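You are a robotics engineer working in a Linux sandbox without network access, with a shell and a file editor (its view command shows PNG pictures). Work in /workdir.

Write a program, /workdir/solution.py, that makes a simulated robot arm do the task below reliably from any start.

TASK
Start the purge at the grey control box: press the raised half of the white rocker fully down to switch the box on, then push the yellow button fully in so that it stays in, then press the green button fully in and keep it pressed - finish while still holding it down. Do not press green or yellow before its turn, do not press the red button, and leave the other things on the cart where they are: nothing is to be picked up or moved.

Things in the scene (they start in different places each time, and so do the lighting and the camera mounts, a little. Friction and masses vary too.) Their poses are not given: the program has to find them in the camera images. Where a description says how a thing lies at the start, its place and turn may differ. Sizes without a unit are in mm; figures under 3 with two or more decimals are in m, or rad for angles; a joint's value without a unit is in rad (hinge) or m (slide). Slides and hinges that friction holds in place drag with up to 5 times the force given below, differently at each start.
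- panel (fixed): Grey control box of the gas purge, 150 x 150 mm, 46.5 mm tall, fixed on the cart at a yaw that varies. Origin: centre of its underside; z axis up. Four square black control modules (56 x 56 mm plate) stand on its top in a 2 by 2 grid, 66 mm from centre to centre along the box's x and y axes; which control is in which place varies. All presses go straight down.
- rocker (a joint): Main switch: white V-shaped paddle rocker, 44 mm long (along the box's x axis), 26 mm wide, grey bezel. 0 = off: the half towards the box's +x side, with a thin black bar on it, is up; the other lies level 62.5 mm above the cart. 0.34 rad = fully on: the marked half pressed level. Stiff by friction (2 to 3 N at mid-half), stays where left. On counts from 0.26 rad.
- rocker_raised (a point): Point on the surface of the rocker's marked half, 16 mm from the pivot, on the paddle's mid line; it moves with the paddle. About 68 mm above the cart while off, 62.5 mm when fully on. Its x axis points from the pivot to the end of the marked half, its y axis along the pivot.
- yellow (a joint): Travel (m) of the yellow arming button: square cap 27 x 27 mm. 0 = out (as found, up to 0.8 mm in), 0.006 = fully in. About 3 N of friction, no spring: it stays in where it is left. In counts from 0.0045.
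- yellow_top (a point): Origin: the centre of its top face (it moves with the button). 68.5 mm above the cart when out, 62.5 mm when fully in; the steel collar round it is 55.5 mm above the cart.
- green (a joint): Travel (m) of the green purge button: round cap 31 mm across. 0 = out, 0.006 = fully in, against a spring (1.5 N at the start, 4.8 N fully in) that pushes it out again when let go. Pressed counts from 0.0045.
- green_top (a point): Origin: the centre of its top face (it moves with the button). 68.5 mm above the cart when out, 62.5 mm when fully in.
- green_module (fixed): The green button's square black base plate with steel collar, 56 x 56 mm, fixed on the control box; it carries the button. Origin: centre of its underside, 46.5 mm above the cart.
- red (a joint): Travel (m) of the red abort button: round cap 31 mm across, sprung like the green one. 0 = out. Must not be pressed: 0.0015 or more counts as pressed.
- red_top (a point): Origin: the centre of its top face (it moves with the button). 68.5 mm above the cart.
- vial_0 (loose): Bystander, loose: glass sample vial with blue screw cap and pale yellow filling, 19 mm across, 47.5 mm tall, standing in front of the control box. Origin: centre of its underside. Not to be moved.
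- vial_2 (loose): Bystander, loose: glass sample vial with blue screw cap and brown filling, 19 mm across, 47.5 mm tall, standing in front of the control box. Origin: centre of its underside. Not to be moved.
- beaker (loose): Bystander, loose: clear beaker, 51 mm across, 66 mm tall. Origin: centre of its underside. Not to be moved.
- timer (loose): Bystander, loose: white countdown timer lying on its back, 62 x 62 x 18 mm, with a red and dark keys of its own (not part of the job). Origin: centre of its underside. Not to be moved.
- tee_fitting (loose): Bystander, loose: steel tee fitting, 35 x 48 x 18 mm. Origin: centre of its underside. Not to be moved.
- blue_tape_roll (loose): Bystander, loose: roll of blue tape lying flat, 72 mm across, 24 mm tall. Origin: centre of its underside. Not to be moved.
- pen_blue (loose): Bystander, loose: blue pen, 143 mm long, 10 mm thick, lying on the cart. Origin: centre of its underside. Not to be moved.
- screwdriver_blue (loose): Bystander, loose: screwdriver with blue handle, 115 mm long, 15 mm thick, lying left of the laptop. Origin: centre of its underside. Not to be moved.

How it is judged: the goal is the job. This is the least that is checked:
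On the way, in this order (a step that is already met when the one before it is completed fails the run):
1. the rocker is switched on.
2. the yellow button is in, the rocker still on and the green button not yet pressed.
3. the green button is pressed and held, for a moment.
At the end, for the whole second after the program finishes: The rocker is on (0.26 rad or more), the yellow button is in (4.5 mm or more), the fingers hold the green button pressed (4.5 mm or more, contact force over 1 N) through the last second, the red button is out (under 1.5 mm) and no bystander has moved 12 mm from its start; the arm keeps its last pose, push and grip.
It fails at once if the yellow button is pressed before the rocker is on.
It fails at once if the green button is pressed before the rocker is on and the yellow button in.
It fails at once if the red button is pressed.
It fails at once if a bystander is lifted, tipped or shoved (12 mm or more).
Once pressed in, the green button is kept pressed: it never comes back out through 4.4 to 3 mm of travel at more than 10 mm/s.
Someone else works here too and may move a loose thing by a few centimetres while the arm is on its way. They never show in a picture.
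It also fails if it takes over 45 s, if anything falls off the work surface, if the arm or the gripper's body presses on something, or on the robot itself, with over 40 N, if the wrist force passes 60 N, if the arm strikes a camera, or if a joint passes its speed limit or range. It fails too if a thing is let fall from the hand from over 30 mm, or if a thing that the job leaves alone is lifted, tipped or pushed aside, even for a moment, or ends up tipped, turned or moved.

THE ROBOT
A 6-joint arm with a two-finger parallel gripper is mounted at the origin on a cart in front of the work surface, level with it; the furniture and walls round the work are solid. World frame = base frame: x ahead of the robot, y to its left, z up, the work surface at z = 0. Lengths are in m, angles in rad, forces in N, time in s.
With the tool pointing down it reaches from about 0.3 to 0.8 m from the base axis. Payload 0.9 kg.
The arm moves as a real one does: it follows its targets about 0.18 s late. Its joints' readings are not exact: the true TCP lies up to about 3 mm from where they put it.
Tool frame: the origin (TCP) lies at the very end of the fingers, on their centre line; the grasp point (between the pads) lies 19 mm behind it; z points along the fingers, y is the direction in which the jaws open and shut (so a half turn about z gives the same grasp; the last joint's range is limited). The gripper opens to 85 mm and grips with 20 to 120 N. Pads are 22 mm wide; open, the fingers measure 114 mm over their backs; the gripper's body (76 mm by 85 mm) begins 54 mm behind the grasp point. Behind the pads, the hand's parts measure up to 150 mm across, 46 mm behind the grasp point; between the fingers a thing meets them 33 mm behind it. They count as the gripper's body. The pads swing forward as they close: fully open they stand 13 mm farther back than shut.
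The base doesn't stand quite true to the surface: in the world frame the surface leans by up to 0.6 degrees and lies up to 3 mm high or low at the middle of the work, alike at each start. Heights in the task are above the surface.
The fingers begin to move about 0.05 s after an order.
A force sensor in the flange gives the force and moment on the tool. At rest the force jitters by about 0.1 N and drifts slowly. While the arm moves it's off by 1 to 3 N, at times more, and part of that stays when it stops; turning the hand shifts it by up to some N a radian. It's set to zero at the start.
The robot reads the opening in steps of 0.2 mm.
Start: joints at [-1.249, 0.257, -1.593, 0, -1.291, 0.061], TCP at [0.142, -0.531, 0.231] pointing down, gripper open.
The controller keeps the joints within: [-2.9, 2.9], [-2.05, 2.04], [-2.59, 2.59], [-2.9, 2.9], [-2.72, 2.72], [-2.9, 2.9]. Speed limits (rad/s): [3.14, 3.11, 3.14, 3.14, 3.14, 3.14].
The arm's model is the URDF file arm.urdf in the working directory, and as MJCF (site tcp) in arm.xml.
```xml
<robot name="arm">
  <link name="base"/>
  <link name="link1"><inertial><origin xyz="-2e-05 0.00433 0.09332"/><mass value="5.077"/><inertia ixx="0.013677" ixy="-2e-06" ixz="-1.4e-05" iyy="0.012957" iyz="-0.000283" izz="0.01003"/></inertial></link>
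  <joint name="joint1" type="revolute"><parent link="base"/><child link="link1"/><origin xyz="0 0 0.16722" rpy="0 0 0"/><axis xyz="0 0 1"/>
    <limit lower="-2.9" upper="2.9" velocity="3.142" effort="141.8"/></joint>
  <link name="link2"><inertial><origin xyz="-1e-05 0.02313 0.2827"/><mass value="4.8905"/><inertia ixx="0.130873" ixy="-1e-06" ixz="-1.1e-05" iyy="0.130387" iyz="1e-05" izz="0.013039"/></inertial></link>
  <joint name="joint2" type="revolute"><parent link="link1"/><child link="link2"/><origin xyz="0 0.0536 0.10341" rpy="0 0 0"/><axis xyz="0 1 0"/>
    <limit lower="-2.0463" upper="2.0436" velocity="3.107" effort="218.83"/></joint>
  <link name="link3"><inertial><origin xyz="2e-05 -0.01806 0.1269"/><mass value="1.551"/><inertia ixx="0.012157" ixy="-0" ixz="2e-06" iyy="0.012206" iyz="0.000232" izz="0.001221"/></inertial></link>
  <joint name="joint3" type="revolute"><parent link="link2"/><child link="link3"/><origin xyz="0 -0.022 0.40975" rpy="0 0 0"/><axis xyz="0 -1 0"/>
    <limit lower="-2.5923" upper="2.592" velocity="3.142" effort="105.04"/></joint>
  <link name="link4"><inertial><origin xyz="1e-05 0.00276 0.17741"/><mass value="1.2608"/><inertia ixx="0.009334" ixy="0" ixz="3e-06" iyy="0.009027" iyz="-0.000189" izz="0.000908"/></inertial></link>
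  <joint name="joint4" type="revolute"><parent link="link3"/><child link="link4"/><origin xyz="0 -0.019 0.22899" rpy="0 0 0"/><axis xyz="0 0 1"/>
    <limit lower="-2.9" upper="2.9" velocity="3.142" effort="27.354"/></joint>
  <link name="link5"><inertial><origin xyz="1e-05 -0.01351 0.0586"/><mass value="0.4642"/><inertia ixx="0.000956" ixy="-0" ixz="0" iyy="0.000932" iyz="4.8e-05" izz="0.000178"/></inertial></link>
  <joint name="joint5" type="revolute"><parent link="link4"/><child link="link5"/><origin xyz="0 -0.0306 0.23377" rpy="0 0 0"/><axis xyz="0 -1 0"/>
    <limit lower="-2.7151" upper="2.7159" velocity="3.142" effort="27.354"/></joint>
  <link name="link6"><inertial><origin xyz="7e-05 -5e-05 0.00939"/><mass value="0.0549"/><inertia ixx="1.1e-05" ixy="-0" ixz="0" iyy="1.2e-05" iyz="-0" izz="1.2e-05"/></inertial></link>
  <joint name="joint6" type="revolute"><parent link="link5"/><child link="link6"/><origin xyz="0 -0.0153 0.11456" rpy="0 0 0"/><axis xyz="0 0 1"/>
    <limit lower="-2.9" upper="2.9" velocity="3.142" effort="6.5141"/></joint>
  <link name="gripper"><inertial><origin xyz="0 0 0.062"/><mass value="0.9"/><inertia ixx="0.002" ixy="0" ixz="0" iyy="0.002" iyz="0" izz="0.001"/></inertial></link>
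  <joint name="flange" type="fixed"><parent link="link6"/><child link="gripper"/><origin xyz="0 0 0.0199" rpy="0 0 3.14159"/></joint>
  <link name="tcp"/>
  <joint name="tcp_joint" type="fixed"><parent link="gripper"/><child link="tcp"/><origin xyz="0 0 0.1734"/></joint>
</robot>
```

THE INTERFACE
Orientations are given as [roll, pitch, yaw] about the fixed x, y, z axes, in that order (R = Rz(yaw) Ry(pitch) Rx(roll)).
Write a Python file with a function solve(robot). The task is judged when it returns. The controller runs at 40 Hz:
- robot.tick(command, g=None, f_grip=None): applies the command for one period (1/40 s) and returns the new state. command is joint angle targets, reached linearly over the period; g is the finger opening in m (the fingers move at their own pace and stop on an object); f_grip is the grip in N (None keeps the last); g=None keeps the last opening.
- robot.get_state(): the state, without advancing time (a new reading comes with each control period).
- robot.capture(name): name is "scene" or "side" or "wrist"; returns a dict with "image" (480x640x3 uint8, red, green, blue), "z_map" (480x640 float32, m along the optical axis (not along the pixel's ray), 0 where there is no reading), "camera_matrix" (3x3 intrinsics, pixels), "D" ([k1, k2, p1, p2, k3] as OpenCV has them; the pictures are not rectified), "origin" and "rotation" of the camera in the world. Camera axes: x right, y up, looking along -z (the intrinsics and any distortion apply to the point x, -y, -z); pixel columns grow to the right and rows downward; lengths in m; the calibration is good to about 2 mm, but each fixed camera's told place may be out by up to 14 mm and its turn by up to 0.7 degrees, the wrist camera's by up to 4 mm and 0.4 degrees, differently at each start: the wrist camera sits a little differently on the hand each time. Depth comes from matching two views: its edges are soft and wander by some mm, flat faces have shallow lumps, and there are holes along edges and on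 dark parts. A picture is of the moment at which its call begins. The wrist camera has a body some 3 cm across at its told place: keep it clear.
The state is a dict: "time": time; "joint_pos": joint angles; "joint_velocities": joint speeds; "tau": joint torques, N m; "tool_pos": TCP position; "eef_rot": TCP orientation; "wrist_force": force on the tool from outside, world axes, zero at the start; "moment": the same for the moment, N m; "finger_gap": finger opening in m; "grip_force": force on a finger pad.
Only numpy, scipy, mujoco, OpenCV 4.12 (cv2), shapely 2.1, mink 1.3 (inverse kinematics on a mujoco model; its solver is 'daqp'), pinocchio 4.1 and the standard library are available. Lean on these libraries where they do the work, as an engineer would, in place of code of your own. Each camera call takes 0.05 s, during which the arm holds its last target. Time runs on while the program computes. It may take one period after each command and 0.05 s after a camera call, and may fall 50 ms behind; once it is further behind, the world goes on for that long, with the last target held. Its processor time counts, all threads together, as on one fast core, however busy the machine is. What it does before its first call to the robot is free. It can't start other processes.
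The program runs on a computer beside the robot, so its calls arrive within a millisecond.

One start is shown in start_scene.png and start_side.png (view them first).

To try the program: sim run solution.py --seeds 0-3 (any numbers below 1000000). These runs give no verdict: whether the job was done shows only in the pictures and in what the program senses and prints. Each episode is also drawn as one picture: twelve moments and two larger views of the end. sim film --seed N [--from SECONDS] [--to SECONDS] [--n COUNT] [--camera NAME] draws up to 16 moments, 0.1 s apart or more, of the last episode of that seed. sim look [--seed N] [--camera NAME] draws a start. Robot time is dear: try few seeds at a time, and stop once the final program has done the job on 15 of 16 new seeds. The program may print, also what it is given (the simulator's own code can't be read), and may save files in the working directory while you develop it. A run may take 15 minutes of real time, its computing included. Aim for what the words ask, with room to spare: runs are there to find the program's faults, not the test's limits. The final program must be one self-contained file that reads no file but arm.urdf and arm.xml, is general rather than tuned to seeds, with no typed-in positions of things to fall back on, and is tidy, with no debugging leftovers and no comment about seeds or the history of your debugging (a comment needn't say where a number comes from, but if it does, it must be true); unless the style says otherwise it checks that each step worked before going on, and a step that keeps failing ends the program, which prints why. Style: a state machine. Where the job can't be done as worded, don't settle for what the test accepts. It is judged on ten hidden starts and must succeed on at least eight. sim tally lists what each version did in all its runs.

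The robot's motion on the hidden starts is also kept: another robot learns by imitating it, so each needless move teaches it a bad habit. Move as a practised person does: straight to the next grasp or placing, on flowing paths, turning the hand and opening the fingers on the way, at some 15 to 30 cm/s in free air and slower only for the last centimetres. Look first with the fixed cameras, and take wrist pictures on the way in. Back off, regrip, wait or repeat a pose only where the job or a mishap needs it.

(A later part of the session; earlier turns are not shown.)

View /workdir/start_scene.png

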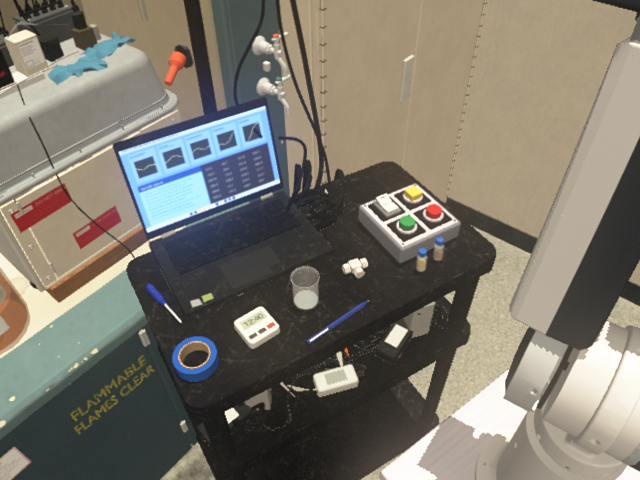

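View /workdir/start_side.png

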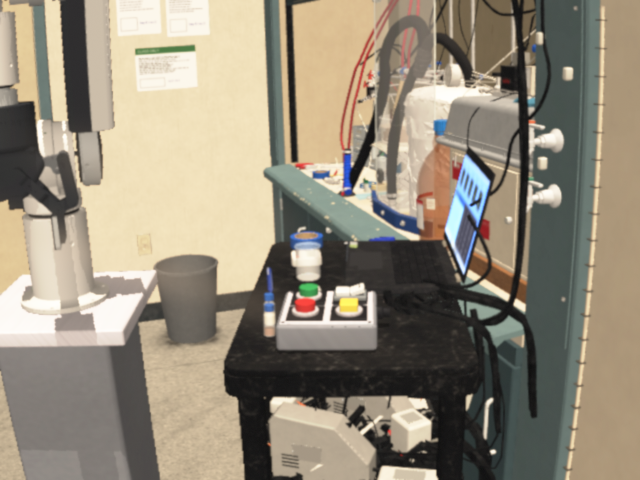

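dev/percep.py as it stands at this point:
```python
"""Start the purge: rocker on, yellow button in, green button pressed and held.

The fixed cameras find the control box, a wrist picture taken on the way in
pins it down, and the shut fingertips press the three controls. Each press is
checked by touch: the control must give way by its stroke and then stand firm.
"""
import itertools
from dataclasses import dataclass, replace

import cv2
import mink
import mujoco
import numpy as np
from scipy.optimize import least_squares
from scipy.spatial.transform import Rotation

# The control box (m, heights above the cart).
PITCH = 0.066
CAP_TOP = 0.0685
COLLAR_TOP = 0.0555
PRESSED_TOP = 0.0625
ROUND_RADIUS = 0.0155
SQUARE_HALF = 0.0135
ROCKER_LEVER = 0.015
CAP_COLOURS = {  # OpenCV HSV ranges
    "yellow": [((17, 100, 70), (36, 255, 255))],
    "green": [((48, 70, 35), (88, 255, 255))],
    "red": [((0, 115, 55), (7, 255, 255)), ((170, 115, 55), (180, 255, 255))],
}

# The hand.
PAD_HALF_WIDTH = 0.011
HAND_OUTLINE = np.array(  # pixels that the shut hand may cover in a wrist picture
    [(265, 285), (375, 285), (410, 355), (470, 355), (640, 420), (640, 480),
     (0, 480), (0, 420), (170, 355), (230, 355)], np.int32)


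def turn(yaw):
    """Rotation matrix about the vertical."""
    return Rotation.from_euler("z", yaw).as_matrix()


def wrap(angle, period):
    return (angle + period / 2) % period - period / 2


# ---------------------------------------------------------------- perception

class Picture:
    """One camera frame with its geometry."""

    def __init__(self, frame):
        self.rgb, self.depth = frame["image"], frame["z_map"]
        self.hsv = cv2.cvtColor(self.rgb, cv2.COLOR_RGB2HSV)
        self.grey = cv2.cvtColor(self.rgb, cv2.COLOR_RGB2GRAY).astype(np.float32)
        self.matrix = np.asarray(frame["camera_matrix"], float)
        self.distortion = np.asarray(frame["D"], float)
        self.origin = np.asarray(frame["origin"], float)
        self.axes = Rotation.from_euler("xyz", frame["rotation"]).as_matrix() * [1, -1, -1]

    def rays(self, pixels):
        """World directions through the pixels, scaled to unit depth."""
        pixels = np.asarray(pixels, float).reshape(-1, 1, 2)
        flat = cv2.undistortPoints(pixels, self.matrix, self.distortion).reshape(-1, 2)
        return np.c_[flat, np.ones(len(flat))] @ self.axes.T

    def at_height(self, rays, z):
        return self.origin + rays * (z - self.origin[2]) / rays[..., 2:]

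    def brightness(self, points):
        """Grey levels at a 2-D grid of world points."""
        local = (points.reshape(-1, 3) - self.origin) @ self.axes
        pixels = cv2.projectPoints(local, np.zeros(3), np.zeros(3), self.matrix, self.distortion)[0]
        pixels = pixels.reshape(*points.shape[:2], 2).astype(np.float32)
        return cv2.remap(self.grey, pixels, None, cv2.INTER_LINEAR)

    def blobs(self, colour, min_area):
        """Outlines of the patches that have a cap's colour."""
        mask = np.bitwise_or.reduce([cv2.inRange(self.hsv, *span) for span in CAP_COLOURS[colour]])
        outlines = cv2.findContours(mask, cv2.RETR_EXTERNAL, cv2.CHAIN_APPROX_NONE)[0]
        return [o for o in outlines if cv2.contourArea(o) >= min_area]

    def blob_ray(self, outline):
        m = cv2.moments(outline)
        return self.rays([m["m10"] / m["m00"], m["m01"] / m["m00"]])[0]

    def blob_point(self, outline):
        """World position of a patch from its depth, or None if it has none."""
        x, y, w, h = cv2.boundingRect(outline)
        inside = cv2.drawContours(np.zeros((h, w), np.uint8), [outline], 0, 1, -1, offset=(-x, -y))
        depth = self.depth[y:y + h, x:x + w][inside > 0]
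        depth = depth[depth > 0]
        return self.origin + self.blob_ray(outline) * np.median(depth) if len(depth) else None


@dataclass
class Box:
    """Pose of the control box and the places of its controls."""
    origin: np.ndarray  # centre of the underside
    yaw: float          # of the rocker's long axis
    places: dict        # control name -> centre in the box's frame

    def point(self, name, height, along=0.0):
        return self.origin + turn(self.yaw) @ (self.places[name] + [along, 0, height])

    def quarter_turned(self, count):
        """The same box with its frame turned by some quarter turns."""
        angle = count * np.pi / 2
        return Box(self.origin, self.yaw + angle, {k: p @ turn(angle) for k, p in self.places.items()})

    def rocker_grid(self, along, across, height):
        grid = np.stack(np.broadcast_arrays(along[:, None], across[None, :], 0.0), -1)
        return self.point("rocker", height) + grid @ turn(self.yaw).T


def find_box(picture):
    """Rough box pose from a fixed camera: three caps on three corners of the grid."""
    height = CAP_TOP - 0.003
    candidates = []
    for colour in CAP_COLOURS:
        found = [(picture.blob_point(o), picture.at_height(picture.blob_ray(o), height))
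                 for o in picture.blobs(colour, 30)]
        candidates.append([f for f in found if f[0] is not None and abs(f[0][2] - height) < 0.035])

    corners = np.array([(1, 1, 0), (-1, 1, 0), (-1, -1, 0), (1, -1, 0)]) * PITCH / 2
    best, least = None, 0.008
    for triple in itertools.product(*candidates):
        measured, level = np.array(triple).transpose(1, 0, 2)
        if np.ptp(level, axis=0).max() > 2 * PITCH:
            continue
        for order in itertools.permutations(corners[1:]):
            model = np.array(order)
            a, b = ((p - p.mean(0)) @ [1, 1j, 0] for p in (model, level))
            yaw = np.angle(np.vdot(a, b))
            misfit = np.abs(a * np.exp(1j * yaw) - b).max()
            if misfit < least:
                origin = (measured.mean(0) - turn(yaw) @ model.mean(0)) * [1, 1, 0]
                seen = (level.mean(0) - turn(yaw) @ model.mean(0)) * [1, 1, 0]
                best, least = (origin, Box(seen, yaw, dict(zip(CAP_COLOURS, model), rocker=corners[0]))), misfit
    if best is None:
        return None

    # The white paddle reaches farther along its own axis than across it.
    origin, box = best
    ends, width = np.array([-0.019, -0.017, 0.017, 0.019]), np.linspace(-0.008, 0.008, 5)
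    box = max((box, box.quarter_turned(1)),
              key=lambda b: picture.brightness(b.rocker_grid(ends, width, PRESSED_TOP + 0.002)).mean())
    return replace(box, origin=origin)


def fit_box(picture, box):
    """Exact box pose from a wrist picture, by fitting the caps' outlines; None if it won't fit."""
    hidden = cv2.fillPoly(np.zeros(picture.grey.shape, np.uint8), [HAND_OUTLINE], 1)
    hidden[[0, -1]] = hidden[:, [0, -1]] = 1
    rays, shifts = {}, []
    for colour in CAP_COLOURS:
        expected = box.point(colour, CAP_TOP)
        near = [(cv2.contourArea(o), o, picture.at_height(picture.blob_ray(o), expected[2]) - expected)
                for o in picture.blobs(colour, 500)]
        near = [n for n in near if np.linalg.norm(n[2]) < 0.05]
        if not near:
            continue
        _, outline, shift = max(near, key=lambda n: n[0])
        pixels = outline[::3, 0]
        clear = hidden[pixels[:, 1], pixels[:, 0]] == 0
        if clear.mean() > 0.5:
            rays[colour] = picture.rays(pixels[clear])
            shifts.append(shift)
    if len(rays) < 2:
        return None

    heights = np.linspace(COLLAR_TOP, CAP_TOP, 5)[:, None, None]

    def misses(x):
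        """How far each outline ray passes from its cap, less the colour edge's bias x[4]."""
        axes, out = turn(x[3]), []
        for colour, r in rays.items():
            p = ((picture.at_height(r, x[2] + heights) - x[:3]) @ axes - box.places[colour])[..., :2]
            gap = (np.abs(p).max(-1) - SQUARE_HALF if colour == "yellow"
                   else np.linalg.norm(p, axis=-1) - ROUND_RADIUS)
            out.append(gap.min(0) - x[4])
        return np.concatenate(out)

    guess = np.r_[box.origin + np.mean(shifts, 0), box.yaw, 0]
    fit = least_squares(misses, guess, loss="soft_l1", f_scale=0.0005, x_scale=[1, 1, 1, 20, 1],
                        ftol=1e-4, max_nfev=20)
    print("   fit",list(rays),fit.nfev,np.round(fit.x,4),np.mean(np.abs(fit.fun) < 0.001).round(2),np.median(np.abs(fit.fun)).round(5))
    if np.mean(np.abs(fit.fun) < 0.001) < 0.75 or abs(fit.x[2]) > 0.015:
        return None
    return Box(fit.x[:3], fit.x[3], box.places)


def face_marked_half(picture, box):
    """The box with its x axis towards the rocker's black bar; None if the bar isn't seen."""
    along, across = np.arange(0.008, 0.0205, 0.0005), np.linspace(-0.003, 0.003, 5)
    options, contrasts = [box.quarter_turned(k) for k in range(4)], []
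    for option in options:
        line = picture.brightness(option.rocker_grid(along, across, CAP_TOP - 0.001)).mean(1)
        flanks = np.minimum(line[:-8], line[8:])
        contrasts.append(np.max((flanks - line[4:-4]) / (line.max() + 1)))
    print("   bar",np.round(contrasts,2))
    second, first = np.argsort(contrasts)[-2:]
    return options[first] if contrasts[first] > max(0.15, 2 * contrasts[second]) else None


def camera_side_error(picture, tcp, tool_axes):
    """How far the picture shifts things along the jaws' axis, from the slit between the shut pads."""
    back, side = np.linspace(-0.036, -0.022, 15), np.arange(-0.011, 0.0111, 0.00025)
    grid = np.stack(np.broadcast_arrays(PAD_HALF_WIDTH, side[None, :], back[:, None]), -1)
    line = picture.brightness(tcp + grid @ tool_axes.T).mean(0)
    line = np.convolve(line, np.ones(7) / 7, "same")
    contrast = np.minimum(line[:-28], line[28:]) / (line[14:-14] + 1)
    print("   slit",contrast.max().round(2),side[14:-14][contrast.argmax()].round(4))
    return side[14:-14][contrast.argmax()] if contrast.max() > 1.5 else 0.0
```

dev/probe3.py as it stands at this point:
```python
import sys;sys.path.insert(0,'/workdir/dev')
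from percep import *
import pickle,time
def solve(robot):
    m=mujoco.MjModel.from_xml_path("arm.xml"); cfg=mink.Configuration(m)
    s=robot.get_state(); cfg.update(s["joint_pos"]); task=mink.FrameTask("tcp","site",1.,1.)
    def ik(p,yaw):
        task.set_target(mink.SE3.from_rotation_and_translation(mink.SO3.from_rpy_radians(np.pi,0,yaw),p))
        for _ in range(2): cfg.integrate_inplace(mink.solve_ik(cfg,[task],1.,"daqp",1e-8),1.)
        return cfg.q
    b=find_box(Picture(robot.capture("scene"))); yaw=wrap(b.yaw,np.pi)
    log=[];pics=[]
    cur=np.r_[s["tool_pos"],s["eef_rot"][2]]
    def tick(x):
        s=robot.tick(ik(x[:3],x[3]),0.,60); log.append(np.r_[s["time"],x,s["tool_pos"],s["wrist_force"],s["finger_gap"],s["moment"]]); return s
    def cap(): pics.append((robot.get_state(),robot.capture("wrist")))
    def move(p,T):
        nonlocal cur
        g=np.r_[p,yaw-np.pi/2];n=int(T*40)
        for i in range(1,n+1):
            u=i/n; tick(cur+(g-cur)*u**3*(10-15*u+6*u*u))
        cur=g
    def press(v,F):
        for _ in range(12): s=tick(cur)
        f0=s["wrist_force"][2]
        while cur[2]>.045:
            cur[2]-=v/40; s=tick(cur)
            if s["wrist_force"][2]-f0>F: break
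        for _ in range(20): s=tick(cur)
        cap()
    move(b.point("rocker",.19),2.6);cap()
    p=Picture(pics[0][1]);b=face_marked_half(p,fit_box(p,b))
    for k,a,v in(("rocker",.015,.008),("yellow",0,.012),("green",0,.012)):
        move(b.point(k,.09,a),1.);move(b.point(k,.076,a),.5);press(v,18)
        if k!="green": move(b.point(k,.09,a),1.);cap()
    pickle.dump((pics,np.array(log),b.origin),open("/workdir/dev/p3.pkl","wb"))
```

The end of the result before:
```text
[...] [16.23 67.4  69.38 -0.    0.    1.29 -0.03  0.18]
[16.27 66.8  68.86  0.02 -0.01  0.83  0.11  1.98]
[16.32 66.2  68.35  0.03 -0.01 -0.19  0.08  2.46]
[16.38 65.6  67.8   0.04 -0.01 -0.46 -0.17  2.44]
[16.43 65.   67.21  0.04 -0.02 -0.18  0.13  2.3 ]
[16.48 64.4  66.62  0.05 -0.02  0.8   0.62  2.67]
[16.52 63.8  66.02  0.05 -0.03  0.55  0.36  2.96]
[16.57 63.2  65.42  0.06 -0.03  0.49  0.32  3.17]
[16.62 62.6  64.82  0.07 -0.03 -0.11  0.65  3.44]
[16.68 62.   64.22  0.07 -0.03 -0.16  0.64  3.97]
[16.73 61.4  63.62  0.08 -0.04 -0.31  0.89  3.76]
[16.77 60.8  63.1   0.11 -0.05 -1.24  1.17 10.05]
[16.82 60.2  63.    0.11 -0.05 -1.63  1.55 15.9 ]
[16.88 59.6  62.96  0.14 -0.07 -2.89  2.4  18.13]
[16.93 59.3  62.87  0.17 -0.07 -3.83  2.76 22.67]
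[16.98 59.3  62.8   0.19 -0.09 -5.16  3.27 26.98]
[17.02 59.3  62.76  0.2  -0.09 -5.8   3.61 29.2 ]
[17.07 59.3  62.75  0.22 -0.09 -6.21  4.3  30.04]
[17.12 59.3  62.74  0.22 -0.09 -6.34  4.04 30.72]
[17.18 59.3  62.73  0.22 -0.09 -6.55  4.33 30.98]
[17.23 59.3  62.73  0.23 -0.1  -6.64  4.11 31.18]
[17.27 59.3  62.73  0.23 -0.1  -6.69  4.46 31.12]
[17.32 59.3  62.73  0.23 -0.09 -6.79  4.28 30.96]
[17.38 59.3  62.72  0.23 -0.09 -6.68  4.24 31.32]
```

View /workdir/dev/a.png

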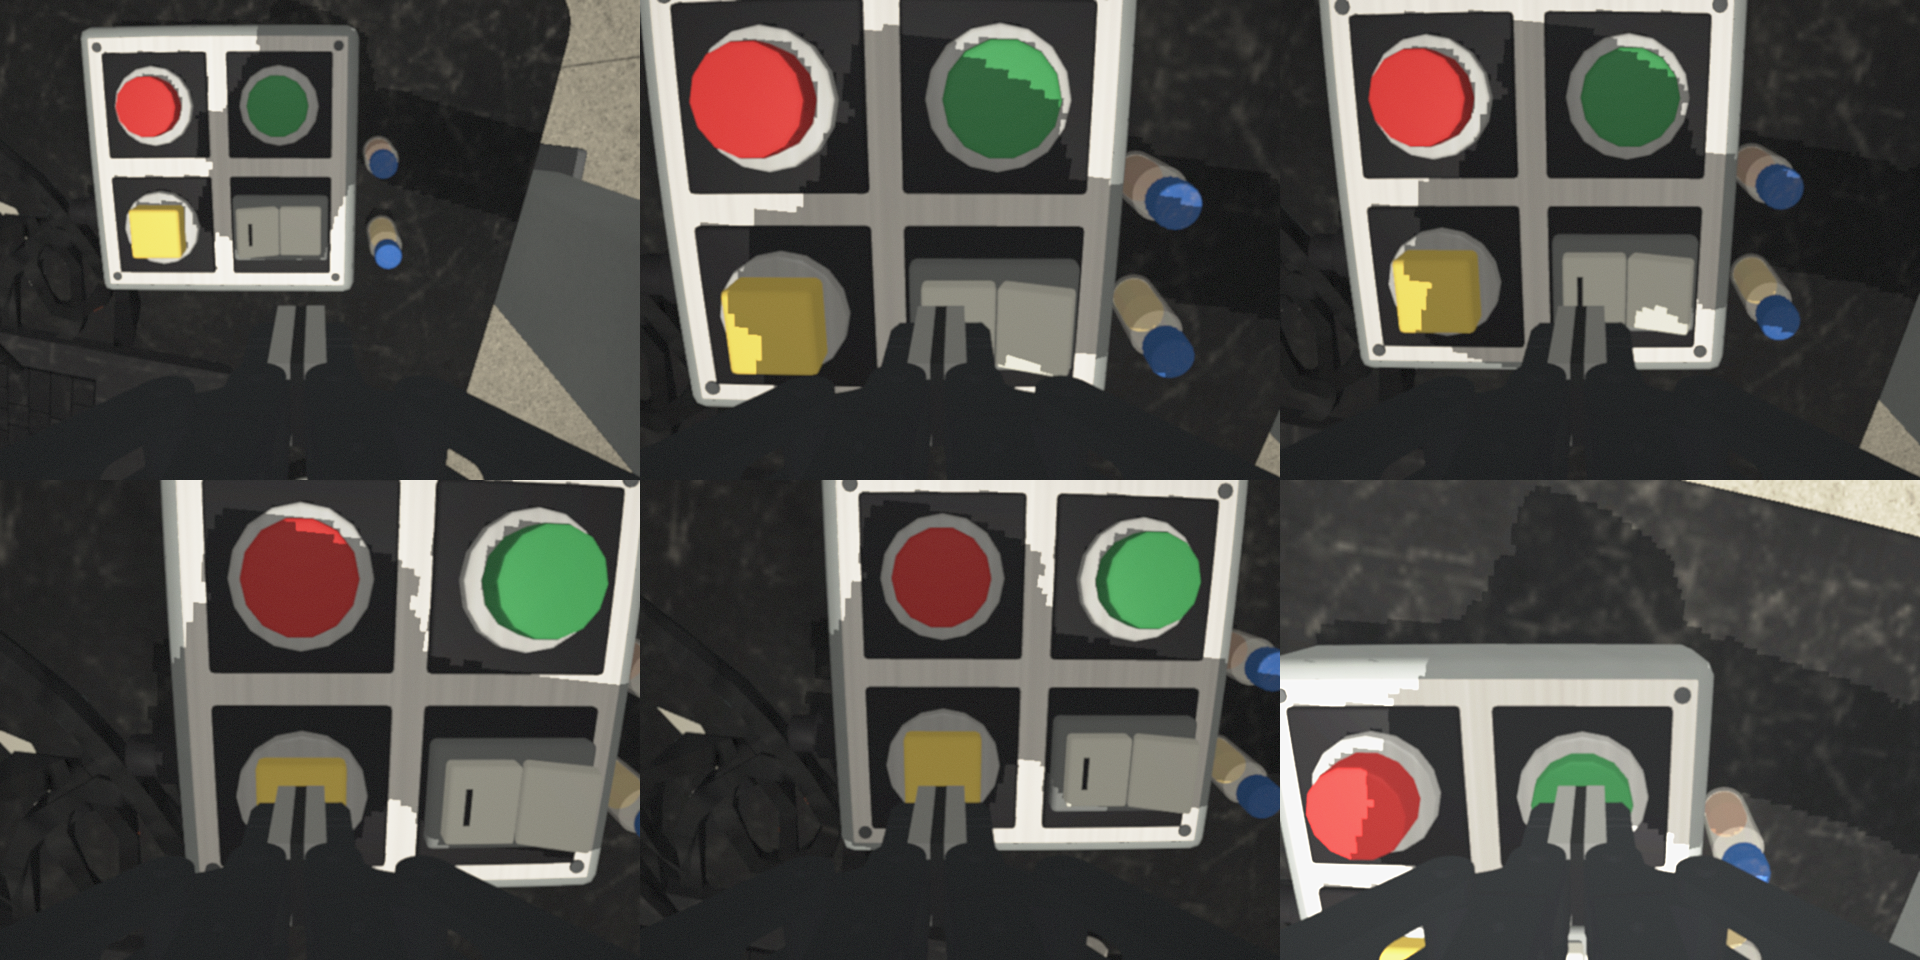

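```bash
cd /workdir; cat > dev/t4.py <<'E'
import sys,glob,pickle,time;sys.path.insert(0,'dev')
from percep import *
np.set_printoptions(precision=1,suppress=True,linewidth=150)
pics,L,o=pickle.load(open("dev/p3.pkl","rb"))
b=find_box(Picture(pickle.load(open(sorted(glob.glob("dev/start_*.pkl"))[3],"rb"))["scene"]))
p=Picture(pics[0][1]);b=face_marked_half(p,fit_box(p,b))
w=pickle.load(open(sorted(glob.glob("dev/w_*.pkl"))[0],"rb"))[0]
for s,c in [w[7],w[8]]+pics[:4]:
    p=Picture(c);g=b.rocker_grid(-np.arange(.002,.023,.002),np.linspace(-.008,.008,5),.065)
    px=cv2.projectPoints((g.reshape(-1,3)-p.origin)@p.axes,np.zeros(3),np.zeros(3),p.matrix,p.distortion)[0].reshape(-1,2).round().astype(int)
    d=p.depth[px[:,1],px[:,0]];P=p.origin+p.rays(px)*d[:,None];z=np.where(d>0,P[:,2]-b.origin[2],np.nan).reshape(g.shape[:2])
    print(s["tool_pos"][2].round(3),np.nanmedian(z,1)*1e3,np.isnan(z).sum())
E
python3 dev/t4.py
```

```text
   fit ['yellow', 'green', 'red'] 9 [ 0.5 -0.2  0.   3.2 -0. ] 1.0 0.00022
   bar [0.  0.  0.7 0. ]
0.13 [62.1 62.7 62.9 62.7 62.3 63.1 62.5 63.1 62.7 62.1 57.9] 0
0.085 [62.5 62.3 62.5 63.4 63.2 62.3 62.9 62.3 62.3 62.1 60. ] 1
0.19 [62.2 63.  62.6 62.8 62.7 62.8 62.6 61.6 62.8 62.1 58.7] 0
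0.063 [62.6 63.3 64.1 64.6 64.9 66.6 67.  67.1 67.9 68.9 67.7] 0
0.09 [62.6 63.2 64.2 65.  65.5 66.3 66.6 68.  68.5 68.2 66.1] 1
0.063 [63.3 63.  64.2 64.6 64.8 66.1 66.  67.7 67.5 68.3 68.9] 0
```

```bash
cd /workdir; python3 - <<'E'
import re
s=open("dev/percep.py").read()
s="\n".join(l for l in s.split("\n") if not l.strip().startswith('print("   '))
def rep(a,b):
    global s
    assert s.count(a)==1,a
    s=s.replace(a,b)
rep(s[:s.index("import itertools")],'''"""Start the purge: rocker on, yellow button in, green button pressed and held.

The fixed cameras find the control box, a wrist picture taken on the way in
pins it down, and the shut fingertips press the three controls in turn. Every
press must end on a firm stop. The rocker's tilt is then checked by depth, and
the height of its stop is the reference for the stops of the two buttons.
"""
''')
rep(s[s.index("# The hand.\n"):s.index("def turn(")],'''# The hand.
PAD_HALF_WIDTH = 0.011
HAND_DEPTH = 0.17       # anything nearer to the wrist camera is the hand itself
GRIP = 60.0

# Motion (m, s).
PERIOD = 1 / 40
CRUISE = 0.28
RAMP = 0.5              # time to reach cruising speed
CORNER = 0.6            # the descent begins this long before the approach ends
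VIEW_HEIGHT = 0.225
HOP_HEIGHT = 0.087
CLEAR_HEIGHT = 0.077    # the fingertips stay above this while they move sideways
SINK_SPEED = 0.2
SINK_ACCEL = 0.35
SINK_GAIN = 3.5         # 1/s, speed per distance left to the creeping height

# Pressing (m, N).
ORDER = ("rocker", "yellow", "green")
STOP_FORCE = {"rocker": 14.0, "yellow": 20.0, "green": 7.5}  # above the most each resists on its way
CREEP = {"rocker": 0.010, "yellow": 0.010, "green": 0.006}   # m/s, speed at the stop
MAX_FORCE = 30.0
HOLD_FORCE = 6.0
SIGHT_TOLERANCE = 0.006  # of a stop's height as seen
TOUCH_TOLERANCE = 0.0012  # of a stop's height as known from another stop
MIN_TILT = 0.22          # rad, of the rocker as measured by depth
MAX_TRIES = 3


''')
rep(s[s.index("    def brightness("):s.index("    def blobs(")],'''    def project(self, points):
        local = (points.reshape(-1, 3) - self.origin) @ self.axes
        pixels = cv2.projectPoints(local, np.zeros(3), np.zeros(3), self.matrix, self.distortion)[0]
        return pixels.reshape(*points.shape[:2], 2).astype(np.float32)

    def brightness(self, points):
        """Grey levels at a 2-D grid of world points."""
        return cv2.remap(self.grey, self.project(points), None, cv2.INTER_LINEAR)

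    def surface(self, points):
        """The measured surface points on the rays through a 2-D grid of world points."""
        pixels = self.project(points)
        depth = cv2.remap(self.depth, pixels, None, cv2.INTER_NEAREST).reshape(-1, 1)
        return (self.origin + self.rays(pixels) * depth)[depth[:, 0] > 0]

''')
rep('''    hidden = cv2.fillPoly(np.zeros(picture.grey.shape, np.uint8), [HAND_OUTLINE], 1)
''','''    hand = (picture.depth > 0) & (picture.depth < HAND_DEPTH)
    hidden = cv2.dilate(hand.astype(np.uint8), np.ones((21, 21), np.uint8))
''')
rep(s[s.index("    corners = np.array("):s.index("def fit_box")],'''    corners = np.array([(1, 1, 0), (-1, 1, 0), (-1, -1, 0), (1, -1, 0)]) * PITCH / 2
    fits = []
    for triple in itertools.product(*candidates):
        by_depth, by_height = np.array(triple).transpose(1, 0, 2)
        if np.ptp(by_height, axis=0).max() > 2 * PITCH:
            continue
        for model in map(np.array, itertools.permutations(corners[1:])):
            a, b = ((p - p.mean(0)) @ [1, 1j, 0] for p in (model, by_height))
            yaw = np.angle(np.vdot(a, b))
            misfit = np.abs(a * np.exp(1j * yaw) - b).max()
            if misfit < 0.008:
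                fits.append((misfit, yaw, model, by_depth, by_height))
    if not fits:
        return None
    _, yaw, model, by_depth, by_height = min(fits, key=lambda f: f[0])
    origin, apparent = ((p.mean(0) - turn(yaw) @ model.mean(0)) * [1, 1, 0] for p in (by_depth, by_height))
    box = Box(apparent, yaw, dict(zip(CAP_COLOURS, model), rocker=corners[0]))

    # The white paddle reaches farther along its own axis than across it.
    ends, width = np.array([-0.019, -0.017, 0.017, 0.019]), np.linspace(-0.008, 0.008, 5)
    box = max((box, box.quarter_turned(1)),
              key=lambda b: picture.brightness(b.rocker_grid(ends, width, PRESSED_TOP + 0.002)).mean())
    return replace(box, origin=origin)


''')
s=s.rstrip()+'''


def rocker_tilt(picture, box):
    """Slope of the rocker's unmarked half, which rises as the marked half goes down; None if unseen."""
    grid = box.rocker_grid(np.linspace(-0.018, -0.003, 16), np.linspace(-0.008, 0.008, 9), PRESSED_TOP + 0.003)
    points = (picture.surface(grid) - box.point("rocker", PRESSED_TOP)) @ turn(box.yaw)
    points = points[np.abs(points[:, 2] - 0.003) < 0.007]
    if len(points) < 50:
        return None
    return np.arctan(-np.polyfit(points[:, 0], points[:, 2], 1)[0])


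# -------------------------------------------------------------------- motion

class Stroke:
    """A smooth displacement of (x, y, z, yaw): speed up, cruise, slow down."""

    def __init__(self, shift, duration):
        count = max(2, round(duration / PERIOD))
        t = (np.arange(count) + 0.5) * PERIOD
        ramp = min(RAMP, count * PERIOD / 2)
        speed = 1 - np.cos(np.pi * np.minimum(np.minimum(t, t[::-1]) / ramp, 1))
        self.steps = list(np.outer(speed / speed.sum(), shift))


class Arm:
    """Moves the shut, downward pointing hand along overlapping strokes, which blend into one path."""

    def __init__(self, robot):
        self.robot = robot
        self.state = robot.get_state()
        self.configuration = mink.Configuration(mujoco.MjModel.from_xml_path("arm.xml"))
        self.configuration.update(self.state["joint_pos"])
        self.task = mink.FrameTask("tcp", "site", position_cost=1.0, orientation_cost=1.0)
        self.pose = np.r_[self.state["tool_pos"], self.state["eef_rot"][2]]
        self.strokes = []
        self.sink_speed = 0.0

    @property
    def goal(self):
        """The pose once the strokes under way are done."""
        return self.pose + sum(sum(s.steps) for s in self.strokes)

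    @property
    def time_left(self):
        return max((len(s.steps) for s in self.strokes), default=0) * PERIOD

    @property
    def height(self):
        return self.state["tool_pos"][2]

    @property
    def force(self):
        return self.state["wrist_force"][2]

    def head_for(self, point, jaw_yaw, z=None, least_time=0.55):
        """Start a stroke to above the point, with the jaws' axis along jaw_yaw."""
        goal = self.goal
        shift = np.r_[point[:2] - goal[:2], 0 if z is None else z - goal[2],
                      wrap(jaw_yaw - np.pi / 2 - goal[3], np.pi)]
        duration = max(least_time, RAMP + np.linalg.norm(shift[:3]) / CRUISE, RAMP + abs(shift[3]) / 1.5)
        self.strokes.append(Stroke(shift, duration))

    def rise_to(self, z):
        shift = z - self.goal[2]
        self.sink_speed = 0.0
        self.strokes.append(Stroke([0, 0, shift, 0], 0.35 + abs(shift) / SINK_SPEED))

    def sink(self, speed):
        """One period of descent, easing towards the given speed."""
        self.sink_speed = min(speed, self.sink_speed + SINK_ACCEL * PERIOD)
        self.pose[2] -= self.sink_speed * PERIOD
        self.step()

    def step(self):
        for stroke in self.strokes:
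            self.pose += stroke.steps.pop(0)
        self.strokes = [s for s in self.strokes if s.steps]
        rotation = mink.SO3.from_rpy_radians(np.pi, 0.0, self.pose[3])
        self.task.set_target(mink.SE3.from_rotation_and_translation(rotation, self.pose[:3]))
        for _ in range(2):
            velocity = mink.solve_ik(self.configuration, [self.task], PERIOD, "daqp", 1e-8)
            self.configuration.integrate_inplace(velocity, PERIOD)
        self.state = self.robot.tick(self.configuration.q, 0.0, GRIP)

    def run(self, duration):
        for _ in range(round(duration / PERIOD)):
            self.step()

    def wrist_picture(self):
        """A wrist picture, corrected for how the camera sits on the hand."""
        state = self.robot.get_state()
        picture = Picture(self.robot.capture("wrist"))
        axes = Rotation.from_euler("xyz", state["eef_rot"]).as_matrix()
        picture.origin = picture.origin - axes[:, 1] * camera_side_error(picture, state["tool_pos"], axes)
        return picture


# ------------------------------------------------------------- state machine

class Purge:
    """Each state is a method that returns the next state, or None at the end."""

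    def __init__(self, robot):
        self.robot = robot
        self.arm = Arm(robot)
        self.box = None
        self.to_do = list(ORDER)
        self.stop_height = None  # where the fingertips met the last confirmed stop
        self.force_zero = 0.0
        self.failures = 0

    @property
    def control(self):
        return self.to_do[0]

    def press_point(self):
        return self.box.point(self.control, PRESSED_TOP, ROCKER_LEVER if self.control == "rocker" else 0.0)

    def expected_stop(self):
        """Fingertip height at the control's stop, and how far off that may be."""
        if self.stop_height is None:
            return self.press_point()[2], SIGHT_TOLERANCE
        return self.stop_height, TOUCH_TOLERANCE

    def failed(self, why, retry):
        self.failures += 1
        if self.failures >= MAX_TRIES:
            print(f"Giving up on the {self.control}: {why}.")
            return None
        print(f"Trying the {self.control} again: {why}.")
        return retry

    def locate(self):
        boxes = [find_box(Picture(self.robot.capture(name))) for name in ("scene", "side")]
        boxes = [b for b in boxes if b is not None]
        if not boxes:
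            return self.failed("the fixed cameras don't see the control box", self.locate)
        self.box = replace(boxes[0], origin=np.mean([b.origin for b in boxes], axis=0))
        return self.approach

    def approach(self):
        arm = self.arm
        arm.head_for(self.box.point("rocker", 0), self.box.yaw, VIEW_HEIGHT)
        arm.run(arm.time_left - CORNER)
        while arm.strokes:
            arm.sink(SINK_SPEED)
        return self.look

    def look(self):
        picture = self.arm.wrist_picture()
        box = fit_box(picture, self.box)
        if box is None:
            return self.failed("the buttons don't fit the wrist picture", self.back_off)
        box = face_marked_half(picture, box)
        if box is None:
            return self.failed("the rocker's black bar is not seen", self.back_off)
        self.box = box
        self.arm.head_for(self.press_point(), box.yaw)
        return self.press

    def back_off(self):
        """After a mishap: go up to where the whole box is in the wrist camera's view."""
        arm = self.arm
        arm.rise_to(VIEW_HEIGHT)
        arm.run(0.4)
        arm.head_for(self.box.origin - turn(arm.pose[3]) @ [PITCH / 2, 0, 0], self.box.yaw)
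        arm.run(arm.time_left + 0.2)
        return self.look

    def press(self):
        """Come down on the control, ever slower, until it stands firm."""
        arm, name = self.arm, self.control
        stop, tolerance = self.expected_stop()
        free_forces = []
        while arm.pose[2] > stop - tolerance - 0.008:
            z = arm.pose[2]
            speed = min(SINK_SPEED, CREEP[name] + SINK_GAIN * max(0.0, z - stop - tolerance / 2))
            if arm.strokes:
                above_clear = z - stop - (CLEAR_HEIGHT - PRESSED_TOP)
                speed = min(speed, max(0.0, above_clear) / arm.time_left)
            arm.sink(speed)
            if arm.height > stop + 0.012 or not free_forces:
                free_forces.append(arm.force)
                self.force_zero = np.median(free_forces[-8:])
            push = arm.force - self.force_zero
            if push > STOP_FORCE[name] and arm.height < stop + tolerance:
                break
            if push > MAX_FORCE:
                return self.abandon_press("it is blocked before its stop")
        else:
            return self.abandon_press("the fingers met no stop")
        if arm.height < stop - tolerance - 0.001:
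            return self.abandon_press("the fingers went past it")
        return {"rocker": self.check_rocker, "yellow": self.move_on, "green": self.hold}[name]

    def ease_off(self):
        """Take back the lead that the target has over the fingertips."""
        self.arm.pose[2] = max(self.arm.pose[2], self.arm.height)
        self.arm.step()

    def abandon_press(self, why):
        self.ease_off()
        return self.failed(why, self.back_off)

    def check_rocker(self):
        self.ease_off()
        tilt = rocker_tilt(self.arm.wrist_picture(), self.box)
        if tilt is None or tilt < MIN_TILT:
            return self.failed("it is not seen to have tipped over", self.back_off)
        return self.move_on

    def move_on(self):
        """Hop over to the next control."""
        arm = self.arm
        self.stop_height = arm.height
        print(f"The {self.control} is at its stop, {1000 * (arm.height - self.box.origin[2]):.1f} mm up.")
        self.to_do.pop(0)
        self.failures = 0
        self.ease_off()
        arm.rise_to(self.stop_height + HOP_HEIGHT - PRESSED_TOP)
        arm.run(0.25)
        arm.head_for(self.press_point(), self.box.yaw)
        arm.run(0.25)
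        return self.press

    def hold(self):
        """Keep the green button down; the arm stays like this after the program ends."""
        arm = self.arm
        arm.run(0.5)
        push = arm.force - self.force_zero
        if push < HOLD_FORCE:
            return self.failed("the push on it has faded", self.press_harder)
        print(f"The green is held at its stop with {push:.0f} N: purge started.")
        return None

    def press_harder(self):
        self.arm.strokes.append(Stroke([0, 0, -0.0007, 0], 0.2))
        return self.hold


def solve(robot):
    state = Purge(robot).locate
    while state is not None:
        state = state()
'''
rep("def head_for(self, point, jaw_yaw, z=None, least_time=0.55):","def head_for(self, point, jaw_yaw, z=None):")
rep("duration = max(least_time, RAMP + np.linalg.norm(shift[:3]) / CRUISE, RAMP + abs(shift[3]) / 1.5)","duration = RAMP + max(np.linalg.norm(shift[:3]) / CRUISE, abs(shift[3]) / TURN_RATE)")
rep("RAMP = 0.5 ","TURN_RATE = 1.5         # rad/s\nRAMP = 0.5 ")
open("solution.py","w").write(s)
E
cat > dev/mk.py <<'E'
# builds dev/logged.py = solution.py + recording wrapper
open("/workdir/dev/logged.py","w").write(open("/workdir/solution.py").read()+'''
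import pickle,time
_solve=solve
def _spy(n):
    f=globals()[n]
    def g(*a):
        r=f(*a); print("  ",n, (np.round(r.origin,4),round(r.yaw,3)) if isinstance(r,Box) else r if r is None else round(float(r),4)); return r
    globals()[n]=g
for n in ("find_box","fit_box","camera_side_error","rocker_tilt"): _spy(n)
class W:
    def __init__(s,r): s.r=r;s.log=[];s.pics=[]
    def get_state(s): return s.r.get_state()
    def capture(s,n):
        st=s.r.get_state();c=s.r.capture(n);s.pics.append((n,st,c));return c
    def tick(s,*a):
        t=s.r.tick(*a);s.log.append(np.r_[t["time"],s.P.arm.pose,t["tool_pos"],t["wrist_force"]]);return t
def solve(robot):
    w=W(robot);P=w.P=Purge(w);state=P.locate
    while state is not None: state=state()
    print("   end vs ref",round((P.arm.height-P.stop_height)*1e3,2))
    w.capture("wrist");w.capture("side")
    pickle.dump((w.pics,np.array(w.log),P.box.origin),open("/workdir/dev/r_%d.pkl"%int(time.time()*1000),"wb"))
''')
E
python3 dev/mk.py; sim run dev/logged.py --seeds 1-3; python3 -c "import matplotlib"
```

```text
seed 1: ran (10.17 s, 0.07 s of it while the program computed)
  peaks (forces smoothed over 0.04 s; joint_speed as a share of its limit): {'wrist_N': 22.02, 'joint_speed': 0.19}
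  printed:
       find_box (array([ 0.4742, -0.2078,  0.    ]), np.float64(0.121))
       find_box (array([ 0.475 , -0.2236,  0.    ]), np.float64(0.119))
       camera_side_error -0.0027
       fit_box (array([ 0.4679, -0.2108,  0.0012]), np.float64(0.111))
       camera_side_error -0.0027
       rocker_tilt 0.3126
    The rocker is at its stop, 62.0 mm up.
    The yellow is at its stop, 61.6 mm up.
    The green is held at its stop with 16 N: purge started.
       end vs ref -0.39
seed 2: ran (10.7 s, 0.1 s of it while the program computed)
  peaks (forces smoothed over 0.04 s; joint_speed as a share of its limit): {'wrist_N': 25.04, 'joint_speed': 0.26}
  printed:
       find_box (array([ 0.5768, -0.1591,  0.    ]), np.float64(2.867))
       find_box (array([ 0.5861, -0.1682,  0.    ]), np.float64(2.907))
       camera_side_error 0.0005
       fit_box (array([ 0.5823, -0.1691,  0.0013]), np.float64(2.871))
       camera_side_error 0.0005
       rocker_tilt 0.3433
    The rocker is at its stop, 61.6 mm up.
    The yellow is at its stop, 62.2 mm up.
    The green is held at its stop with 12 N: purge started.
       end vs ref -0.2
seed 3: ran (10.47 s, 0.05 s of it while the program computed)
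  peaks (forces smoothed over 0.04 s; joint_speed as a share of its limit): {'wrist_N': 27.22, 'joint_speed': 0.19}
  printed:
       find_box (array([ 0.4833, -0.1696,  0.    ]), np.float64(0.344))
       find_box (array([ 0.4908, -0.1766,  0.    ]), np.float64(0.346))
       camera_side_error -0.0002
       fit_box (array([ 0.4832, -0.1801,  0.0021]), np.float64(0.345))
       camera_side_error -0.0002
       rocker_tilt 0.3421
    The rocker is at its stop, 60.6 mm up.
    The yellow is at its stop, 61.0 mm up.
    The green is held at its stop with 14 N: purge started.
       end vs ref -0.25
seed 1 drawn, picture: /workdir/pics/film_10_1.png
seed 2 drawn, picture: /workdir/pics/film_10_2.png
seed 3 drawn, picture: /workdir/pics/film_10_3.png
3 run
Traceback (most recent call last):
  File "<string>", line 1, in <module>
    import matplotlib
ModuleNotFoundError: No module named 'matplotlib'
```

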